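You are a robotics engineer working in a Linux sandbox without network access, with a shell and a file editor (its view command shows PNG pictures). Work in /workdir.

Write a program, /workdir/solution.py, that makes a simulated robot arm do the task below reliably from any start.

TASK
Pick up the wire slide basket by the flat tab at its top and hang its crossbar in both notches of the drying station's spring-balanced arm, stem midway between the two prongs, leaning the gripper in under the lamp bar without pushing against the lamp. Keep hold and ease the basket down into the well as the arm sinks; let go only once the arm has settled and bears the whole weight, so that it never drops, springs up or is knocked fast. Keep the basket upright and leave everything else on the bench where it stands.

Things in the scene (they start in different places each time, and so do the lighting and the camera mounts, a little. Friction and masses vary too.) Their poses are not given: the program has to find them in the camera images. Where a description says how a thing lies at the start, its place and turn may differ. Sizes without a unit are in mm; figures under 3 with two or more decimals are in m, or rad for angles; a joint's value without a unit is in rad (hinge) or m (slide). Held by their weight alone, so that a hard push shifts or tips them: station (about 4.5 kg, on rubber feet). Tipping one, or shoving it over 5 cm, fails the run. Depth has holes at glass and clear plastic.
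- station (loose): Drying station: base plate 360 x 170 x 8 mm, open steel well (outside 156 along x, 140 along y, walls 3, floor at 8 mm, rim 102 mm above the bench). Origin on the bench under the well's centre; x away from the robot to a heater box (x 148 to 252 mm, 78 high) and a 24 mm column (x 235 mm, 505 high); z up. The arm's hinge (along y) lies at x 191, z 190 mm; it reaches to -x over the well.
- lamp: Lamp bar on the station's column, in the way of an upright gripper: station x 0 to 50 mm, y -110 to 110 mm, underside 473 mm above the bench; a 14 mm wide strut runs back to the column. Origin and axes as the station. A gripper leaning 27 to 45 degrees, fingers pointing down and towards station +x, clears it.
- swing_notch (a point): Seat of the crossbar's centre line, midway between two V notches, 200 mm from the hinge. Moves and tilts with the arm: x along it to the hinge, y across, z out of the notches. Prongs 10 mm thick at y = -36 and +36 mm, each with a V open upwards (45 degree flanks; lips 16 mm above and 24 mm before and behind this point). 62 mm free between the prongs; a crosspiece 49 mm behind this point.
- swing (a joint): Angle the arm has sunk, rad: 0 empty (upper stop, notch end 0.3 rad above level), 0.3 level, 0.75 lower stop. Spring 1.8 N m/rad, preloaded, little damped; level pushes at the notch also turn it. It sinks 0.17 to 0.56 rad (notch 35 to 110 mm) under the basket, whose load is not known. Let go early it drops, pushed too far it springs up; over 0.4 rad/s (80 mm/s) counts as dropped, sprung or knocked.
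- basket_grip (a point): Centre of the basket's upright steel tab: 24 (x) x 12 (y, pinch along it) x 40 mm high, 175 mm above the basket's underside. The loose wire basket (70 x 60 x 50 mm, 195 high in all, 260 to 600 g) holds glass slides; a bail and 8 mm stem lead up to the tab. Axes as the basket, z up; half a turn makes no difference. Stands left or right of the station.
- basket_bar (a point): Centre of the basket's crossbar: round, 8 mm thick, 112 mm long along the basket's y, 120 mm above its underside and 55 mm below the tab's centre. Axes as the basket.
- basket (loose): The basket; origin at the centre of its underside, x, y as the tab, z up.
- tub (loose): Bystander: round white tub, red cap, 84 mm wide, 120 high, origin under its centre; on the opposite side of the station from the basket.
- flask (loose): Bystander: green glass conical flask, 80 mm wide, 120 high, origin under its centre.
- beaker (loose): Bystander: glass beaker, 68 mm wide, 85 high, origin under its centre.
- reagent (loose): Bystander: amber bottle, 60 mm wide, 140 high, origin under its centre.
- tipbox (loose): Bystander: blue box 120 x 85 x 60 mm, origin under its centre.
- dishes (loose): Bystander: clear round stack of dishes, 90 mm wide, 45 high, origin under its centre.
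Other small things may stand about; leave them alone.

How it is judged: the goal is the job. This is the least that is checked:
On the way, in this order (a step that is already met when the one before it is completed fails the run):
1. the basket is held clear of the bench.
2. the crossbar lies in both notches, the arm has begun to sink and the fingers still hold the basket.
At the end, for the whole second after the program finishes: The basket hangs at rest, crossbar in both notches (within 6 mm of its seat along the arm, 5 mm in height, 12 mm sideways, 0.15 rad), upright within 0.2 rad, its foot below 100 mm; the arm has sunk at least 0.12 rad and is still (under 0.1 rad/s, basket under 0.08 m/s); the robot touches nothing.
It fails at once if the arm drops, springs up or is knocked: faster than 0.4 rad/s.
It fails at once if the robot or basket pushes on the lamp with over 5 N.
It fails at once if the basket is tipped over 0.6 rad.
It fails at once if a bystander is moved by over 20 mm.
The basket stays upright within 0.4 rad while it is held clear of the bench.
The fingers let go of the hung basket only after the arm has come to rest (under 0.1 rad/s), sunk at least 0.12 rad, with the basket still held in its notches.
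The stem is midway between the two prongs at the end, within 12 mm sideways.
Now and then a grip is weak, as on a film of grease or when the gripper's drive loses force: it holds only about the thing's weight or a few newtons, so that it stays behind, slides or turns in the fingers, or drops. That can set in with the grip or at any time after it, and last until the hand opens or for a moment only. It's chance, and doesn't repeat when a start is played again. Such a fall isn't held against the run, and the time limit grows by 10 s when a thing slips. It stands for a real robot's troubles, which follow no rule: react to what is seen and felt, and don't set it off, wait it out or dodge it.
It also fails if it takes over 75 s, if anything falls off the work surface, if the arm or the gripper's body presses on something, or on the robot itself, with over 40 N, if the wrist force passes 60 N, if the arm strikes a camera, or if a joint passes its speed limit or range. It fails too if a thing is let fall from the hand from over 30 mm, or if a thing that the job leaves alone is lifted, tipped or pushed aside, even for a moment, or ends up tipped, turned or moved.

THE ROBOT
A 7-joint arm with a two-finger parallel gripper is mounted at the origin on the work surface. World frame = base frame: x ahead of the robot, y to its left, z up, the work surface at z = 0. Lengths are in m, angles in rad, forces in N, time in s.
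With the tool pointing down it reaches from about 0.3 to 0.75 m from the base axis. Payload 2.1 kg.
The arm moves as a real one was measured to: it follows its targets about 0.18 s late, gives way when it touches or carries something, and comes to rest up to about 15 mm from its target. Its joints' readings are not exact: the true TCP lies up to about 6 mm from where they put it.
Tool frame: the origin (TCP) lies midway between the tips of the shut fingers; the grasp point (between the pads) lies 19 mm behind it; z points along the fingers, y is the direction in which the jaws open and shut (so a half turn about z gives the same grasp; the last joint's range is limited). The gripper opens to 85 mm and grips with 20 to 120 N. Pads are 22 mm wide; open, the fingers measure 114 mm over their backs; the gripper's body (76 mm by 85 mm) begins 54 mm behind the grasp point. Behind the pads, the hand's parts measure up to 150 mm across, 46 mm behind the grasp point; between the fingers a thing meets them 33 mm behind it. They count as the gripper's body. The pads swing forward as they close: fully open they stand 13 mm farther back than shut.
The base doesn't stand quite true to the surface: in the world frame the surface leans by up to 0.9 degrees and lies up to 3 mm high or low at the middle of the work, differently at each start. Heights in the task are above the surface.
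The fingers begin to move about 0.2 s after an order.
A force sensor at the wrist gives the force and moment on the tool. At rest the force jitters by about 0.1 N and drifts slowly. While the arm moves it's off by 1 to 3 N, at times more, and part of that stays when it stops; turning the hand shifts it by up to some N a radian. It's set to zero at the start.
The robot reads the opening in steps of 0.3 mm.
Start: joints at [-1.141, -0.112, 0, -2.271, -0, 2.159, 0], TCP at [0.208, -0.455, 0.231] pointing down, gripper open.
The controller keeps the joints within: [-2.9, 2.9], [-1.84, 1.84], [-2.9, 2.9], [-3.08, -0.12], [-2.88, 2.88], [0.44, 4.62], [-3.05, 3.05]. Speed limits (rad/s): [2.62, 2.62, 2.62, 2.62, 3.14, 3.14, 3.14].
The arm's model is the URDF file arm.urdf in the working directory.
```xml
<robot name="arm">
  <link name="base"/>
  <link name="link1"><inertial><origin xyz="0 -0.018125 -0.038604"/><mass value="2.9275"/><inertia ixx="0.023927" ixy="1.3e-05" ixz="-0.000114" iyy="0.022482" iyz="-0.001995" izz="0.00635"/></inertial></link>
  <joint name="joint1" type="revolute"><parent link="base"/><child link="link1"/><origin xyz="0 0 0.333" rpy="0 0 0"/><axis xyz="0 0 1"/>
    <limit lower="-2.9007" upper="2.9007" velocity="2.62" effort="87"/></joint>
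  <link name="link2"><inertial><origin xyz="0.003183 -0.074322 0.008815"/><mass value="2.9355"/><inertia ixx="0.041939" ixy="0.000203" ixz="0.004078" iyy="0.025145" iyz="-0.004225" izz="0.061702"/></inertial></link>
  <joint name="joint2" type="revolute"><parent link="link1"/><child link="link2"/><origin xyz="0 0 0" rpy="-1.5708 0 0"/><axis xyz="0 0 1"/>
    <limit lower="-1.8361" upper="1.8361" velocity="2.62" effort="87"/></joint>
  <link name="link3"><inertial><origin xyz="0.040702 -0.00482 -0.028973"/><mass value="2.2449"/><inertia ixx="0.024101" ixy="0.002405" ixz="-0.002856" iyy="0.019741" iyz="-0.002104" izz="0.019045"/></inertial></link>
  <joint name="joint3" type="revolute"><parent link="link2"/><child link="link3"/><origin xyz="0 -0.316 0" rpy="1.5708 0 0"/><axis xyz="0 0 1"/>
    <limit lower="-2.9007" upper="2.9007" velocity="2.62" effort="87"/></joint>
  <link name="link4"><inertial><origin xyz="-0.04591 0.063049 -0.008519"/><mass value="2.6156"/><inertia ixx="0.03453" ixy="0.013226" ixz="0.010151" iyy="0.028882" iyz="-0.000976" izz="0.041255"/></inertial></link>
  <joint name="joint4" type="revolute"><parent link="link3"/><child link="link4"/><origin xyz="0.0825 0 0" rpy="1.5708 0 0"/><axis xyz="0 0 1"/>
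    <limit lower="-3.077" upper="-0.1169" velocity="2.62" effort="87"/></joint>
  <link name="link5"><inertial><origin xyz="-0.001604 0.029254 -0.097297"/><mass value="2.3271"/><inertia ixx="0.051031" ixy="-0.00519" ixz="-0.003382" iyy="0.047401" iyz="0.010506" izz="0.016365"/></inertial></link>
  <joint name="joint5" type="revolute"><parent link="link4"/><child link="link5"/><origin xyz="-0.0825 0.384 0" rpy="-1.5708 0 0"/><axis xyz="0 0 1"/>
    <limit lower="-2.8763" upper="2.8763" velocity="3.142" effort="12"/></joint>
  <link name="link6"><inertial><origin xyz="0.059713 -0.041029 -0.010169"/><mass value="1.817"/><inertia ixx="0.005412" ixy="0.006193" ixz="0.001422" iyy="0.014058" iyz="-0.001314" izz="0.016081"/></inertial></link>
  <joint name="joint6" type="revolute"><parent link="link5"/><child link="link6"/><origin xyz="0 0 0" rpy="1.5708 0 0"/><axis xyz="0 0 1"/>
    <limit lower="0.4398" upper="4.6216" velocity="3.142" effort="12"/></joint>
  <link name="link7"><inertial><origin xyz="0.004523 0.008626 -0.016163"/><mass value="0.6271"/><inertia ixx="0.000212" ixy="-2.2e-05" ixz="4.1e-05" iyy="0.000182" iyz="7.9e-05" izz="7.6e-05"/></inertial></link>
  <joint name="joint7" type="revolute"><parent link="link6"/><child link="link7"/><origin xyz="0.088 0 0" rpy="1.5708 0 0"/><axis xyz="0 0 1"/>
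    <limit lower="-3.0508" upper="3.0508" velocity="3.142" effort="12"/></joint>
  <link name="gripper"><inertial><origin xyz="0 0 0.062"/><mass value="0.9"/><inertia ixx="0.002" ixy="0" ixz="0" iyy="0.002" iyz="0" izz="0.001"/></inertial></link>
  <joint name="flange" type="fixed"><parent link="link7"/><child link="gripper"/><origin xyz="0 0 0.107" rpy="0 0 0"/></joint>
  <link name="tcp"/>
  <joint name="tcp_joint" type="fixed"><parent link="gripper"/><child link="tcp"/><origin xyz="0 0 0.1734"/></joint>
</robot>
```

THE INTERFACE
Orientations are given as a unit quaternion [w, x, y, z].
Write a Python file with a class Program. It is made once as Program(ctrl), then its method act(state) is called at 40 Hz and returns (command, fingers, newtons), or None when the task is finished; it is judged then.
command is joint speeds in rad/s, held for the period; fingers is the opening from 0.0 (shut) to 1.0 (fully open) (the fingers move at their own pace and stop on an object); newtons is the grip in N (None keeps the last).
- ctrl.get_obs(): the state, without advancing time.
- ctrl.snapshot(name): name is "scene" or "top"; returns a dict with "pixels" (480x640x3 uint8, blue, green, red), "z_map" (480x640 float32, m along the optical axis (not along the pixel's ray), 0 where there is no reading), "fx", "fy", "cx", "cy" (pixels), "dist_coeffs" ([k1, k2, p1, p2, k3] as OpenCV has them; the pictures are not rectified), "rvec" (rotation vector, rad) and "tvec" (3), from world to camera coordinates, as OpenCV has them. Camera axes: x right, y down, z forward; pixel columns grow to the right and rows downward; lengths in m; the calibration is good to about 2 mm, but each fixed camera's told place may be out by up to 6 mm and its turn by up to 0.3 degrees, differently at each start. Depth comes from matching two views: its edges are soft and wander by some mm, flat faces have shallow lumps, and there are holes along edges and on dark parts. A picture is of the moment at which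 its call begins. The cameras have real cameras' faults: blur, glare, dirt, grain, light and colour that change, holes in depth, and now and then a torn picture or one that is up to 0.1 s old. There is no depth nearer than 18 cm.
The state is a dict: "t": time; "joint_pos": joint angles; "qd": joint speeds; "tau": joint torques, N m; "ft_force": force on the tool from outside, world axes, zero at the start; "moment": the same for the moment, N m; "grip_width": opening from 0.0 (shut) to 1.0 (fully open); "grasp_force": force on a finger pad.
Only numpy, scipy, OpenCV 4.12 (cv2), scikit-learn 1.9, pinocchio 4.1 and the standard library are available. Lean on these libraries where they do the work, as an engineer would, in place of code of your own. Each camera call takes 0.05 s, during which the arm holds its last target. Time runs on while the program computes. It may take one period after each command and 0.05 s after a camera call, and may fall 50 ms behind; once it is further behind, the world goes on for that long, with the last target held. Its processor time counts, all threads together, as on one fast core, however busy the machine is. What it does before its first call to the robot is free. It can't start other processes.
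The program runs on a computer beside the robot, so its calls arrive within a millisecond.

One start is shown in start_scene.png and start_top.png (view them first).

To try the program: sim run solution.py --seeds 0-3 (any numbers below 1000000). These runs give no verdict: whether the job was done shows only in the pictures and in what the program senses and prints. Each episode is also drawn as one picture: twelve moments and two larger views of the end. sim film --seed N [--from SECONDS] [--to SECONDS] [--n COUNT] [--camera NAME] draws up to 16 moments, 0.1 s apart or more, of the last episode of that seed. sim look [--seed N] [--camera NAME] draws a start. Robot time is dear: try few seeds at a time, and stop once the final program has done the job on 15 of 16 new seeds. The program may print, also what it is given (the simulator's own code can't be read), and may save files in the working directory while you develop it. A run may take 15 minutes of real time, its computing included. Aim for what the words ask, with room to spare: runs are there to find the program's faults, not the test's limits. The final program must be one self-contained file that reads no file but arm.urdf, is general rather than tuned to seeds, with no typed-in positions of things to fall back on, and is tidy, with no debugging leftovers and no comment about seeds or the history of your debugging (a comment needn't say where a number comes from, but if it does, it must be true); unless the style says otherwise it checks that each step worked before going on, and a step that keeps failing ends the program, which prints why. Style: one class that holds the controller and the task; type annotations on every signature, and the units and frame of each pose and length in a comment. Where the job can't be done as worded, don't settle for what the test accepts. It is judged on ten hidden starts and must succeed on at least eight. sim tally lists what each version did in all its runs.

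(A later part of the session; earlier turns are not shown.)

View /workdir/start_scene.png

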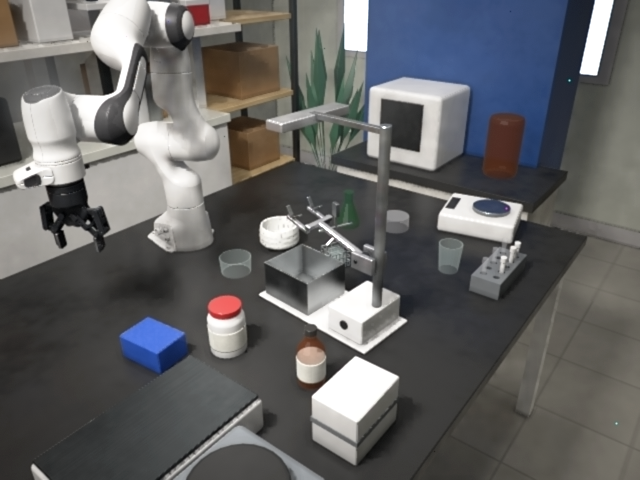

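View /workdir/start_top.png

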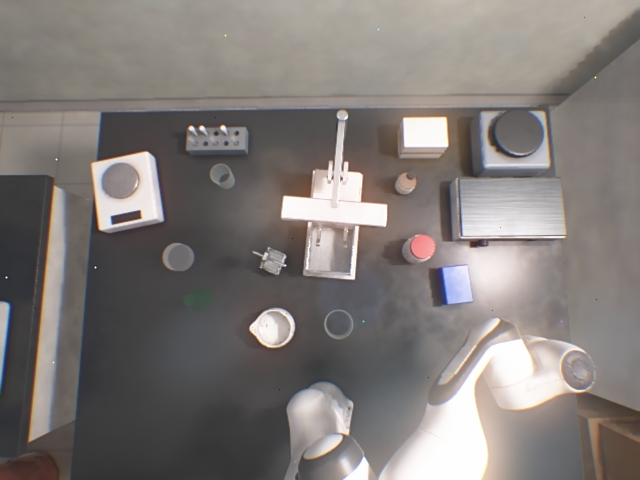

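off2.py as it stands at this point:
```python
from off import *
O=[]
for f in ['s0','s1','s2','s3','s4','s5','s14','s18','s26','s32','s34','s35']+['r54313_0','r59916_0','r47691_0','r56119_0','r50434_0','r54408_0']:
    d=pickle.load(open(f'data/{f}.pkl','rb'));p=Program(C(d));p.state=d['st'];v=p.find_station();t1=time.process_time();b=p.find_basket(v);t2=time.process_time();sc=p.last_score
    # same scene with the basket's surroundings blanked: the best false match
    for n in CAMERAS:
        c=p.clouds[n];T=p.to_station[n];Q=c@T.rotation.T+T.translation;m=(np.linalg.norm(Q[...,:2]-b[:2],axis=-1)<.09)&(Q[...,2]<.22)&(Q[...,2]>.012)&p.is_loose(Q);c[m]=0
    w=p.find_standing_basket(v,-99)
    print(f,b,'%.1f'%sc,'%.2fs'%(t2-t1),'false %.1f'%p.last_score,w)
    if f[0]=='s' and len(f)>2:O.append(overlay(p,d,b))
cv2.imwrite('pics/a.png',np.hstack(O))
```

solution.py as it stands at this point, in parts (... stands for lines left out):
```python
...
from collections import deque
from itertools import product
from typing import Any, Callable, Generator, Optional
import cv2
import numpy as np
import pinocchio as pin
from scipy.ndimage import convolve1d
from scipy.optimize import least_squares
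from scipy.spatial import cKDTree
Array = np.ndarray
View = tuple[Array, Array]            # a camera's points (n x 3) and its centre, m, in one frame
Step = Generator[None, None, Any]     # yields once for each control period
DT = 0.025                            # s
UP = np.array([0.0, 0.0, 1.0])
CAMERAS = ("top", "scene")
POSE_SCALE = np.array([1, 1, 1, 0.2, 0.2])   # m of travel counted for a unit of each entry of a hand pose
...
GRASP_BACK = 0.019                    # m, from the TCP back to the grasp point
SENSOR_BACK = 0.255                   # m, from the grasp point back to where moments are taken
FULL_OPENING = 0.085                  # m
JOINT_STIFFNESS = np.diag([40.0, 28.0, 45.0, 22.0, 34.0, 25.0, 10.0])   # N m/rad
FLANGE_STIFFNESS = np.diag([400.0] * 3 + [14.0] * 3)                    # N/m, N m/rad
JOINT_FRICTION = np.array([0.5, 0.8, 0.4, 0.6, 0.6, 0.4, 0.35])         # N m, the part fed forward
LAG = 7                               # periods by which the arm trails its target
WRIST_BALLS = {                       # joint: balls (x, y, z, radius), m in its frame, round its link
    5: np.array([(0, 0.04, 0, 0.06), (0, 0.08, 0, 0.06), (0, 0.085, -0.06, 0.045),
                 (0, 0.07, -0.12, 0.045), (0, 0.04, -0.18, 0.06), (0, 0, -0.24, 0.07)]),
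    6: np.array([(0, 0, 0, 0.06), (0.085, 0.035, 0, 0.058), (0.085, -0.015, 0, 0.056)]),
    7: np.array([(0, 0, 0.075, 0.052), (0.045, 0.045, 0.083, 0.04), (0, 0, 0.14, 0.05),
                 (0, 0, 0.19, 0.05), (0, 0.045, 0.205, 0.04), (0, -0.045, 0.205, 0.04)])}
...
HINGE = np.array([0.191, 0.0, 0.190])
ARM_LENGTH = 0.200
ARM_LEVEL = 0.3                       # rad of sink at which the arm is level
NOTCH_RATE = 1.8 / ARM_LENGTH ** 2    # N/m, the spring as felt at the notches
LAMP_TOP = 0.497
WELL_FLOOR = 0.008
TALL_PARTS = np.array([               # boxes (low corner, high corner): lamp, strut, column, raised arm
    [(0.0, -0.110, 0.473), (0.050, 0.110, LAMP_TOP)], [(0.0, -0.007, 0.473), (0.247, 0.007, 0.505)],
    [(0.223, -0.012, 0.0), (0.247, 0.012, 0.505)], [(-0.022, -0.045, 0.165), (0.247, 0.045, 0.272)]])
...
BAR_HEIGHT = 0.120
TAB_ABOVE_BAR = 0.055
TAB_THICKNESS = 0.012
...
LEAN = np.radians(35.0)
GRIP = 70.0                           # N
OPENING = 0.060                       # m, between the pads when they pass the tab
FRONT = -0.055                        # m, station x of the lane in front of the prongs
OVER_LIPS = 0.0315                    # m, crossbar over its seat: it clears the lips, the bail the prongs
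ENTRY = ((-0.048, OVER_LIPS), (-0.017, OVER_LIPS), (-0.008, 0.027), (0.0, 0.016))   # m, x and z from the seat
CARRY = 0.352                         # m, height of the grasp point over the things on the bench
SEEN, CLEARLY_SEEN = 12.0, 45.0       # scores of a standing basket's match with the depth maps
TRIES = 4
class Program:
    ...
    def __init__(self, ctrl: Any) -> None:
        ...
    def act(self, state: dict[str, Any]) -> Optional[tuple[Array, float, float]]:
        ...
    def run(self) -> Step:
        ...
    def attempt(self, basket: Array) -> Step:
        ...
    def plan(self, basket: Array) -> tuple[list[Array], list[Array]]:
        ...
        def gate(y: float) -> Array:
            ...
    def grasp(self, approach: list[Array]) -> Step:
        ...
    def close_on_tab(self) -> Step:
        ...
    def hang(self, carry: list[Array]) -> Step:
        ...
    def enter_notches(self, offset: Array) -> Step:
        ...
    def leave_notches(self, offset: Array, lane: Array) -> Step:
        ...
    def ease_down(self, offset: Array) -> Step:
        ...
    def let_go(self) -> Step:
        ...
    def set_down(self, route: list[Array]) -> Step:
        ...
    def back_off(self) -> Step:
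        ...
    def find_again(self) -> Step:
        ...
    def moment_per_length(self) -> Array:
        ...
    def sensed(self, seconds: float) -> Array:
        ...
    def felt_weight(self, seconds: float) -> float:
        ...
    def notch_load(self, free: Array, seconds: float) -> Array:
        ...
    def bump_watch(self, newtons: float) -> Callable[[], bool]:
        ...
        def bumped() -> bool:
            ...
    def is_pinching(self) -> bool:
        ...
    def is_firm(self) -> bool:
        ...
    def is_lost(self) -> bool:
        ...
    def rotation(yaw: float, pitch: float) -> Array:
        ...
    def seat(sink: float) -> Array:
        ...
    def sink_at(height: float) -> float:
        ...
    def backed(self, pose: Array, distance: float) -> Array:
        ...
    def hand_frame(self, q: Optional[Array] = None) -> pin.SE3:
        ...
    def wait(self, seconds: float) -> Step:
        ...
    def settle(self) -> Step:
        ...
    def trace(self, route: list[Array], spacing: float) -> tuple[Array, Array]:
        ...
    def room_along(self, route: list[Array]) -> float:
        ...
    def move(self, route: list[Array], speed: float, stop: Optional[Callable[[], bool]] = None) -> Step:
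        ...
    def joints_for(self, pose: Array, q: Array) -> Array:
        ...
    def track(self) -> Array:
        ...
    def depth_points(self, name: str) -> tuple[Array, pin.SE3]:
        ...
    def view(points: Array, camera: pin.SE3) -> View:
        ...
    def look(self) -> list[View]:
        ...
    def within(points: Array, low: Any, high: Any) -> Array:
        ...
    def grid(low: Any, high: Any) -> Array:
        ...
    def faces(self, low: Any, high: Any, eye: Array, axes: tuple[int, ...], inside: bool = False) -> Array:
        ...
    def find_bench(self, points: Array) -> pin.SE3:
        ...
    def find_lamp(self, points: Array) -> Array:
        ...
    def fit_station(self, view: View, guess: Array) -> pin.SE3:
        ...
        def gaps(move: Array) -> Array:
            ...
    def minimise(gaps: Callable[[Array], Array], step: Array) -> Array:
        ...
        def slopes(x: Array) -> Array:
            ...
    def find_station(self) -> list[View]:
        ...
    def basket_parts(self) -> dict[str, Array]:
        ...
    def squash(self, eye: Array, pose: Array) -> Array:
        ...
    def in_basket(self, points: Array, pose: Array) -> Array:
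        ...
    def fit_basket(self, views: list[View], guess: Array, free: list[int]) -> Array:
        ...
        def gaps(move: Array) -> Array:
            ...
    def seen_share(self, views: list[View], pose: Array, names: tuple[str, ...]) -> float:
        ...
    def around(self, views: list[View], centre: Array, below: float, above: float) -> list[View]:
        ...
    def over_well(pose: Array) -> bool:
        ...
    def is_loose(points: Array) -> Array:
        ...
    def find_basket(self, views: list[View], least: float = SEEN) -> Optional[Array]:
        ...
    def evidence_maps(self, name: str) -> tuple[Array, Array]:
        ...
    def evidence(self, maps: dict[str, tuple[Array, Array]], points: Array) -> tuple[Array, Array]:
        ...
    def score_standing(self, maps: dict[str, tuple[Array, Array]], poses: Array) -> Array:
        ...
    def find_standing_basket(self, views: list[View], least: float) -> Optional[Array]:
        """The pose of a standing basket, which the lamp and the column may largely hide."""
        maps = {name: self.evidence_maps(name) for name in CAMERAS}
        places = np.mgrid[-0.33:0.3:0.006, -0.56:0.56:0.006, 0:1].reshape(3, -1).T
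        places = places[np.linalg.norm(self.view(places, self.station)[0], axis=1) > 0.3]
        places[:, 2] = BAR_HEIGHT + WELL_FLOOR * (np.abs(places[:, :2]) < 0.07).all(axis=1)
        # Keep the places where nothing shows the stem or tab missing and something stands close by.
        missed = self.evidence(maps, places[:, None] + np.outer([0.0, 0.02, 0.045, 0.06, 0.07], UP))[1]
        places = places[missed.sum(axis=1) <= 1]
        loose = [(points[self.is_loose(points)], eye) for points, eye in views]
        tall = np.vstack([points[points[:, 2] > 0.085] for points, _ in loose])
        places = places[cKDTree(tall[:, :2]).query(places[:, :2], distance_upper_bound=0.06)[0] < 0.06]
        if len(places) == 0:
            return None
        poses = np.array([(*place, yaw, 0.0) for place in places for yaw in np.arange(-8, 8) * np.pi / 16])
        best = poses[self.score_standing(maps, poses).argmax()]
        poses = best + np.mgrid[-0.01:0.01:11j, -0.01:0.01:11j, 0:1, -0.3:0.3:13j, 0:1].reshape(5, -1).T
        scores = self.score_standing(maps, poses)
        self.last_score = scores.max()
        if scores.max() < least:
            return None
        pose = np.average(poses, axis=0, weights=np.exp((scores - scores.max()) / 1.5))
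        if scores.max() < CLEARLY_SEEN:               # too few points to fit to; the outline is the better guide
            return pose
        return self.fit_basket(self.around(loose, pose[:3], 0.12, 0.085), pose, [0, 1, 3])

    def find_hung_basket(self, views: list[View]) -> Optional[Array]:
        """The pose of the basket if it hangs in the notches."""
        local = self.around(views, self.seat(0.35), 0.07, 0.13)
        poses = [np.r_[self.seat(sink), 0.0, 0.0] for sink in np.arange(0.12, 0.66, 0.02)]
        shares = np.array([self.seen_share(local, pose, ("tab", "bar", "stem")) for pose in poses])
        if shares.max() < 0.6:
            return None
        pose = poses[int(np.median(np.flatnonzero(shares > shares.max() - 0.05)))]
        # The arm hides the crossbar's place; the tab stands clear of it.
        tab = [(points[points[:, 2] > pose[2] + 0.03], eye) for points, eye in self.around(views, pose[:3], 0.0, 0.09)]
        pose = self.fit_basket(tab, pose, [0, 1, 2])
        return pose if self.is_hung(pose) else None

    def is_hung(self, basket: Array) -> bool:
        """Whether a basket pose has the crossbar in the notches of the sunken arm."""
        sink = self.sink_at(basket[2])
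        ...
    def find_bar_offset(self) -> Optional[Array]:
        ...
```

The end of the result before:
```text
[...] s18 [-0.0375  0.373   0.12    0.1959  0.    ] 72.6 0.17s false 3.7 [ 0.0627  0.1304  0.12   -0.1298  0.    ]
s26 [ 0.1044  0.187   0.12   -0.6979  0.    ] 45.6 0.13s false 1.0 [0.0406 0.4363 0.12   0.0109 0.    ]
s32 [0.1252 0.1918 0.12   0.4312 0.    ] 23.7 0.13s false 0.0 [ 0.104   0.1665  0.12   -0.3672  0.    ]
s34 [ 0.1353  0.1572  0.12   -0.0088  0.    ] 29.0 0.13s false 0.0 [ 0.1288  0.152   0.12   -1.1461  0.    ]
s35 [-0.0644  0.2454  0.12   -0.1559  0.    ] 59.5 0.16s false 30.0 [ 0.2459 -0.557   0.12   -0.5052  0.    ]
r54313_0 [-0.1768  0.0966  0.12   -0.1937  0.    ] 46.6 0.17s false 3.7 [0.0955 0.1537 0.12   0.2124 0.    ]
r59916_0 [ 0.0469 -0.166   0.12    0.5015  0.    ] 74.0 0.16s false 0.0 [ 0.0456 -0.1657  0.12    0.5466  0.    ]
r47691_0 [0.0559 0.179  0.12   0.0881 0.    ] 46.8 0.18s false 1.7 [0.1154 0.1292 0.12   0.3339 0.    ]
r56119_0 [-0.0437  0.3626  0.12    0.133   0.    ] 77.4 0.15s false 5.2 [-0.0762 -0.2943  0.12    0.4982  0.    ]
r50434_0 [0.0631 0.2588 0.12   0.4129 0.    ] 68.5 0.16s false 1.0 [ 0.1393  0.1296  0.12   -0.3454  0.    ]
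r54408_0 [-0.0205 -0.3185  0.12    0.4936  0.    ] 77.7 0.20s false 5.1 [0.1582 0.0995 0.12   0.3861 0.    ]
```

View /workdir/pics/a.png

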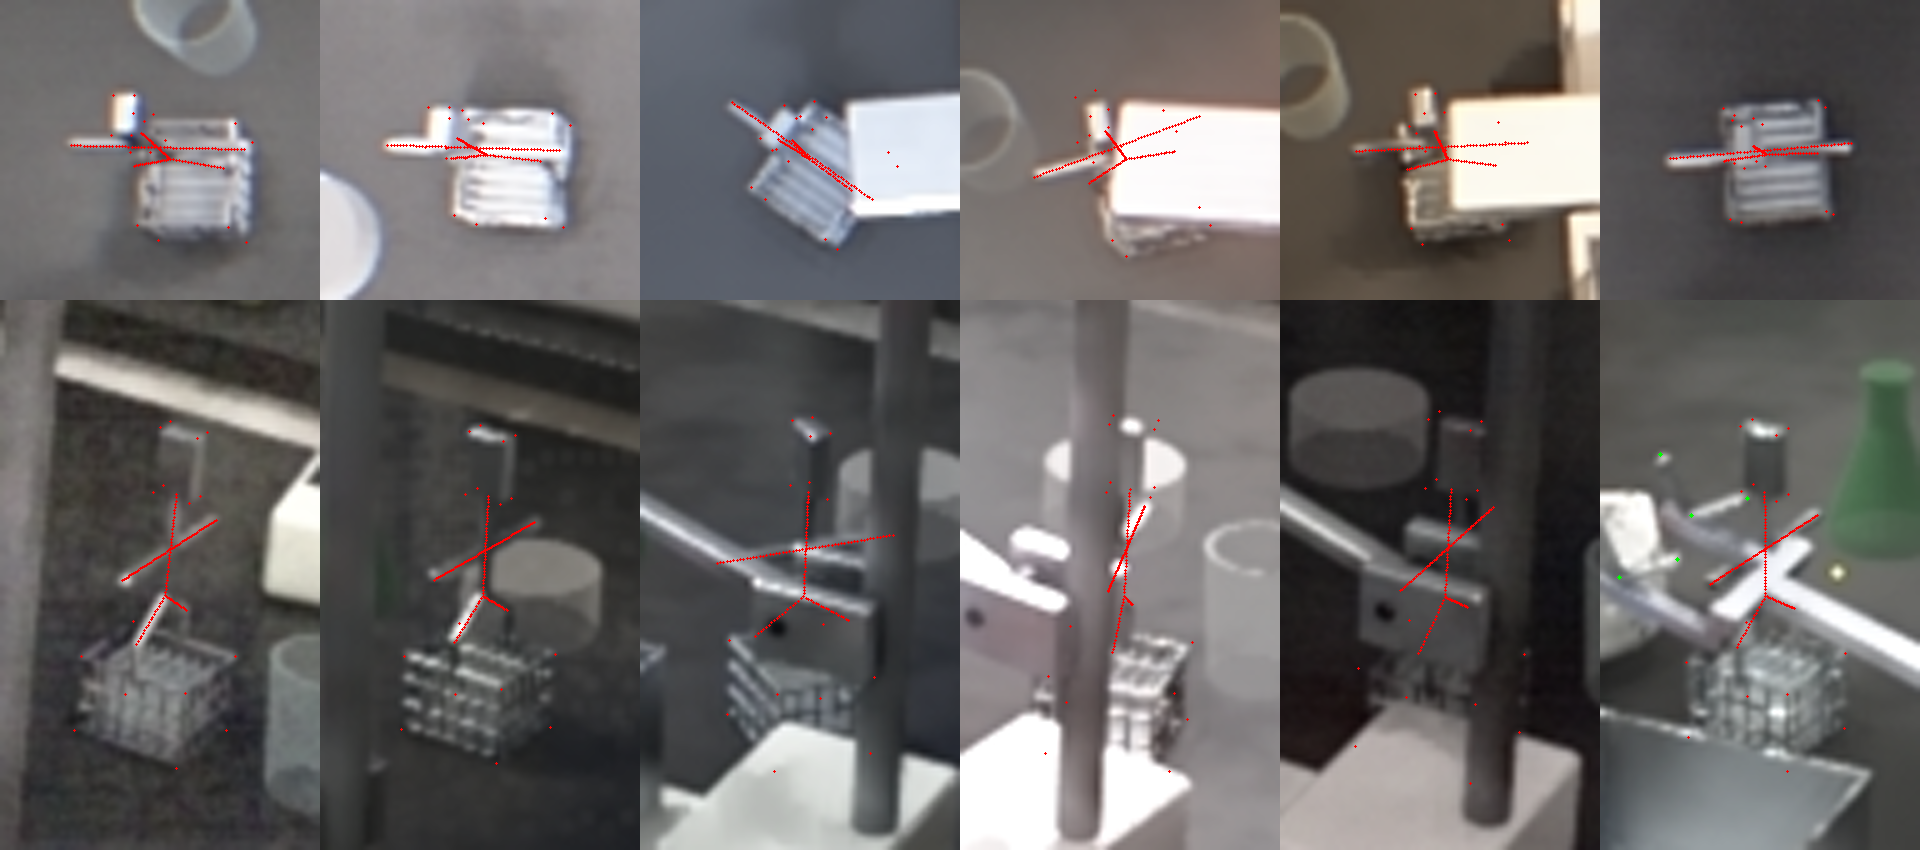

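```bash
cd /workdir; python - <<'E'
s=open('solution.py').read()
def rep(a,b):
    global s
    assert s.count(a)==1,a
    s=s.replace(a,b)
def cut(a,b,new):
    global s
    i=s.index(a);j=s.index(b,i);s=s[:i]+new+s[j:]
rep("        places = places[np.linalg.norm(self.view(places, self.station)[0], axis=1) > 0.3]\n",
"        reach = np.linalg.norm(self.view(places, self.station)[0], axis=1)\n        places = places[(reach > 0.3) & (reach < 0.85)]\n")
cut("        if len(places) == 0:","    def find_hung_basket",'''        poses = np.array([(*place, yaw, 0.0) for place in places
                          for yaw in np.arange(-8, 8) * np.pi / 16]).reshape(-1, 5)
        rough = self.score_standing(maps, poses)
        nudges = np.mgrid[-0.01:0.01:11j, -0.01:0.01:11j, 0:1, -0.3:0.3:13j, 0:1].reshape(5, -1).T
        while (rough > 0.7 * least).any():
            best = poses[rough.argmax()]
            rough[np.linalg.norm(poses[:, :2] - best[:2], axis=1) < 0.04] = -np.inf
            scores = self.score_standing(maps, best + nudges)
            pose = best + np.average(nudges, axis=0, weights=np.exp((scores - scores.max()) / 1.5))
            self.last_score = scores.max();self.last_share=self.explained_share(loose, pose)
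            if scores.max() < least or self.explained_share(loose, pose) < 0.7:
                continue
            if scores.max() < CLEARLY_SEEN:           # too few points to fit to: the outline is the better guide
                return pose
            return self.fit_basket(self.around(loose, pose[:3], 0.12, 0.085), pose, [0, 1, 3])
        return None

    def explained_share(self, views: list[View], pose: Array) -> float:
        """The share of the points round the upper part of a basket pose that lie on the basket."""
        shape = np.vstack(list(self.basket_parts().values()))
        gaps = []
        for points, eye in self.around(views, pose[:3], 0.05, 0.09):
            points = points[np.linalg.norm(points[:, :2] - pose[:2], axis=1) < 0.055]
            squash = self.squash(eye, pose)
            gaps.extend(cKDTree(shape @ squash).query(self.in_basket(points, pose) @ squash)[0])
        return np.count_nonzero(np.array(gaps) < 0.009) / (len(gaps) + 1)

''')
open('solution.py','w').write(s)
s=open('off2.py').read()
s=s.replace("sc=p.last_score","sc=p.last_score;sh=p.last_share;p.last_score=p.last_share=0").replace("w=p.find_standing_basket(v,-99)","v=[p.view(p.clouds[n][p.clouds[n][...,2]>0],p.to_station[n]) for n in CAMERAS];w=p.find_standing_basket(v,SEEN)").replace("'%.1f'%sc,","'%.1f %.2f'%(sc,sh),").replace("%.1f'%p.last_score","%.1f %.2f'%(p.last_score,p.last_share)")
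open('off2.py','w').write(s)
E
export OMP_NUM_THREADS=1 OPENBLAS_NUM_THREADS=1; python off2.py &
cat > pl3.py <<'E'
from solution import *
import sys,time
np.set_printoptions(precision=3,suppress=True,linewidth=170)
rng=np.random.default_rng(int(sys.argv[1]));n=0;fixed=[(.55,.05,-.05,.125,.192,.43),(.55,.02,.05,.135,.157,0),(.585,.034,-.12,.128,-.222,-.19),(.543,.096,-.23,-.177,.097,-.19),(.535,-.092,.225,-.065,.246,-.15),(.551,.022,.015,.044,.158,.275)] if sys.argv[1]=='0' else []
while n<90:
    st=np.array([rng.uniform(.455,.6),rng.uniform(-.13,.14),rng.uniform(-.25,.25)]);S=pin.SE3(Program.rotation(st[2],0),np.r_[st[:2],0])
    w=np.array([rng.uniform(.39,.69),rng.uniform(.13,.38)*rng.choice([-1,1]),.12]);b=np.r_[S.actInv(w),rng.uniform(-.7,.7)-st[2],0]
    fx=bool(fixed)
    if fixed: f=fixed.pop();st=np.array(f[:3]);S=pin.SE3(Program.rotation(st[2],0),np.r_[st[:2],0]);b=np.array([f[3],f[4],.12,f[5],0])
    elif abs(b[1])<.155 and b[0]>-.17 or abs(b[1])<.09:continue
    n+=1;p=Program(None);q=np.array([-1.141,-.112,0,-2.271,0,2.159,0]);p.state=dict(joint_pos=q);p.q_wanted.append(q);p.station=S;h=S.inverse()*p.hand_frame();p.pose=np.r_[h.translation,np.arctan2(h.rotation[1,0],h.rotation[0,0]),0]
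    t=time.process_time()
    try:a,c=p.plan(b)
    except RuntimeError as e: print('FAIL',st,b[[0,1,3]],S.act(b[:3])[:2],'%.1f'%(time.process_time()-t));continue
    t=time.process_time()-t;r=p.room_along(a+c[1:]);P,Q=p.trace(a+c[1:],.008);tr=np.abs(np.diff(Q,axis=0)).max(1)
    if fx or r<.025 or t>.15 or tr.max()>.2:print('fix' if fx else '   ',st,b[[0,1,3]],'room %.3f t %.2f'%(r,t),'elbow',p.elbow,c[3]-c[0],'maxstep %.2f'%tr.max(),'qend',Q[-1])
E
python pl3.py 0 > l0.txt & python pl3.py 1 > l1.txt; wait; cat l0.txt l1.txt
```

```text
s0 [ 0.0848 -0.2575  0.12    0.3295  0.    ] 80.5 0.97 0.26s false 24.8 0.37 None
s1 [-0.015  -0.3079  0.12   -0.347   0.    ] 73.8 0.98 0.17s false 0.0 0.00 None
s2 [-0.0004 -0.2385  0.12    0.0694  0.    ] 73.8 0.99 0.20s false 0.0 0.00 None
s3 [ 0.0093 -0.2287  0.12   -0.1314  0.    ] 71.0 0.98 0.18s false 17.5 0.37 None
s4 [ 0.0146 -0.219   0.12    0.1281  0.    ] 75.4 0.97 0.19s false 17.6 0.29 None
s5 [-0.01    0.248   0.12   -0.1438  0.    ] 72.9 0.97 0.17s false 0.0 0.00 None
s14 [ 0.1815  0.4103  0.12   -0.1875  0.    ] 79.9 0.97 0.14s false 0.0 0.00 None
s18 [-0.0375  0.373   0.12    0.1959  0.    ] 72.6 0.97 0.18s false 0.0 0.00 None
s26 [ 0.1044  0.187   0.12   -0.6979  0.    ] 45.6 0.94 0.14s false 0.0 0.00 None
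s32 [0.1252 0.1918 0.12   0.4312 0.    ] 23.7 0.84 0.13s false 0.0 0.00 None
s34 [ 0.1353  0.1572  0.12   -0.0088  0.    ] 29.0 0.96 0.13s false 0.0 0.00 None
s35 [-0.0644  0.2454  0.12   -0.1559  0.    ] 59.5 0.97 0.16s false 0.0 0.00 None
r54313_0 [-0.1768  0.0966  0.12   -0.1937  0.    ] 46.6 0.95 0.19s false 0.0 0.00 None
r59916_0 [ 0.0469 -0.166   0.12    0.5015  0.    ] 74.0 0.99 0.17s false 0.0 0.00 None
r47691_0 [0.0559 0.179  0.12   0.0881 0.    ] 46.8 0.98 0.20s false 0.0 0.00 None
r56119_0 [-0.0437  0.3626  0.12    0.133   0.    ] 77.4 0.99 0.16s false 0.0 0.00 None
r50434_0 [0.0631 0.2588 0.12   0.4129 0.    ] 68.5 0.94 0.19s false 0.0 0.00 None
r54408_0 [-0.0205 -0.3185  0.12    0.4936  0.    ] 77.7 0.98 0.21s false 0.0 0.00 None
fix [0.551 0.022 0.015] [0.044 0.158 0.275] room 0.012 t 0.22 elbow -0.6 [-0.04   0.04   0.177 -0.975  0.   ] maxstep 0.18 qend [ 0.88  -0.753 -0.818 -2.619 -1.01   2.496  0.736]
fix [ 0.535 -0.092  0.225] [-0.065  0.246 -0.15 ] room 0.073 t 0.01 elbow 0.0 [0.    0.    0.177 0.    0.   ] maxstep 0.06 qend [ 0.146 -0.566 -0.429 -2.657  0.132  2.674 -0.613]
fix [ 0.543  0.096 -0.23 ] [-0.177  0.097 -0.19 ] room 0.073 t 0.01 elbow 0.0 [0.    0.    0.177 0.    0.   ] maxstep 0.06 qend [ 0.274 -0.479  0.009 -2.603 -0.569  2.599  0.934]
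fix [ 0.585  0.034 -0.12 ] [ 0.128 -0.222 -0.19 ] room 0.030 t 0.03 elbow 0.6 [0.    0.    0.177 0.    0.   ] maxstep 0.05 qend [-0.687 -0.563  0.811 -2.561  0.584  2.707 -0.181]
FAIL [0.55 0.02 0.05] [0.135 0.157 0.   ] [0.677 0.184] 0.2
FAIL [ 0.55  0.05 -0.05] [0.125 0.192 0.43 ] [0.684 0.236] 0.3
    [ 0.507  0.024 -0.089] [0.044 0.195 0.635] room 0.017 t 0.25 elbow 0.0 [ 0.     0.     0.177 -1.335  0.   ] maxstep 0.17 qend [ 0.391 -0.718 -0.327 -2.773 -0.643  2.616  0.639]
    [ 0.519  0.128 -0.   ] [-0.001  0.157  0.693] room 0.017 t 0.25 elbow 0.6 [ 0.     0.     0.177 -0.993  0.   ] maxstep 0.14 qend [ 0.052 -0.597  0.265 -2.721 -0.079  2.725  0.38 ]
FAIL [ 0.459  0.064 -0.242] [0.107 0.226 0.843] [0.617 0.258] 0.3
FAIL [ 0.512  0.106 -0.014] [0.148 0.218 0.595] [0.664 0.321] 0.3
    [ 0.595  0.086 -0.009] [0.038 0.195 0.227] room 0.031 t 0.16 elbow 0.0 [ 0.     0.     0.177 -0.927  0.   ] maxstep 0.07 qend [ 0.427 -0.367 -0.267 -2.53  -0.492  2.742  0.558]
    [ 0.587 -0.112  0.167] [-0.028  0.333  0.226] room 0.073 t 0.01 elbow 0.0 [0.    0.    0.177 0.    0.   ] maxstep 0.24 qend [ 0.187 -0.38  -0.45  -2.512  0.218  2.716 -0.622]
FAIL [ 0.471 -0.02  -0.25 ] [ 0.217 -0.278 -0.256] [ 0.613 -0.343] 0.2
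    [ 0.58   0.022 -0.008] [ 0.081 -0.173  0.282] room 0.016 t 0.16 elbow 0.6 [0.    0.    0.177 0.    0.   ] maxstep 0.03 qend [-0.722 -0.585  0.789 -2.567  0.782  2.656 -0.493]
    [0.478 0.062 0.172] [ 0.065 -0.3   -0.066] room 0.023 t 0.18 elbow 0.6 [0.    0.    0.177 0.766 0.   ] maxstep 0.04 qend [-0.711 -1.096  0.764 -2.782  1.126  2.238 -0.828]
FAIL [ 0.544 -0.027  0.033] [ 0.135 -0.215 -0.619] [ 0.686 -0.237] 0.2
    [ 0.502  0.064 -0.008] [0.186 0.262 0.471] room 0.018 t 0.28 elbow 0.6 [-0.04   0.04   0.177  0.     0.   ] maxstep 0.07 qend [-0.903 -1.246  0.956 -2.701  1.244  2.138 -0.652]
FAIL [ 0.493 -0.089 -0.15 ] [ 0.052 -0.163  0.542] [ 0.52  -0.258] 0.1
    [0.496 0.067 0.034] [ 0.17   0.169 -0.305] room 0.031 t 0.24 elbow 0.6 [-0.04   0.04   0.177 -0.395  0.   ] maxstep 0.05 qend [-0.991 -1.39   0.963 -2.708  1.341  1.969 -0.739]
FAIL [ 0.489  0.046 -0.118] [ 0.188 -0.223  0.36 ] [ 0.649 -0.198] 0.2
FAIL [ 0.456 -0.051 -0.05 ] [0.215 0.21  0.443] [0.681 0.148] 0.3
FAIL [ 0.514  0.018 -0.236] [ 0.165 -0.251 -0.002] [ 0.616 -0.265] 0.2
FAIL [ 0.533 -0.055 -0.17 ] [ 0.18  -0.176  0.343] [ 0.681 -0.259] 0.2
FAIL [0.464 0.043 0.176] [ 0.06  -0.253 -0.163] [ 0.568 -0.195] 0.2
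    [ 0.483  0.087 -0.154] [-0.107  0.244  0.681] room 0.073 t 0.01 elbow 0.0 [0.    0.    0.177 0.    0.   ] maxstep 0.20 qend [ 0.419 -0.725 -0.13  -2.778 -0.622  2.535  0.883]
    [ 0.481 -0.023 -0.247] [-0.075  0.247  0.434] room 0.073 t 0.01 elbow 0.0 [0.    0.    0.177 0.    0.   ] maxstep 0.21 qend [ 0.186 -0.798 -0.184 -2.837 -0.552  2.584  0.658]
    [ 0.595 -0.022 -0.102] [0.03  0.187 0.429] room 0.023 t 0.23 elbow -0.6 [-0.04   0.04   0.177 -1.129  0.   ] maxstep 0.14 qend [ 0.907 -0.599 -0.903 -2.497 -0.986  2.549  0.775]
FAIL [0.469 0.07  0.075] [ 0.087 -0.216  0.184] [ 0.572 -0.139] 0.2
    [ 0.595  0.073 -0.081] [-0.14  -0.312 -0.144] room 0.073 t 0.01 elbow 0.0 [0.    0.    0.177 0.    0.   ] maxstep 0.21 qend [-0.351 -0.413  0.528 -2.548  0.121  2.778  0.184]
FAIL [ 0.479 -0.055  0.025] [ 0.073 -0.201  0.081] [ 0.557 -0.255] 0.2
FAIL [ 0.545 -0.062 -0.05 ] [ 0.141 -0.223 -0.558] [ 0.674 -0.292] 0.2
FAIL [ 0.524  0.043 -0.058] [0.151 0.198 0.497] [0.686 0.231] 0.3
FAIL [ 0.5    0.014 -0.068] [ 0.168 -0.184  0.155] [ 0.655 -0.182] 0.2
FAIL [ 0.527 -0.104  0.007] [ 0.098 -0.277 -0.291] [ 0.627 -0.38 ] 0.2
```

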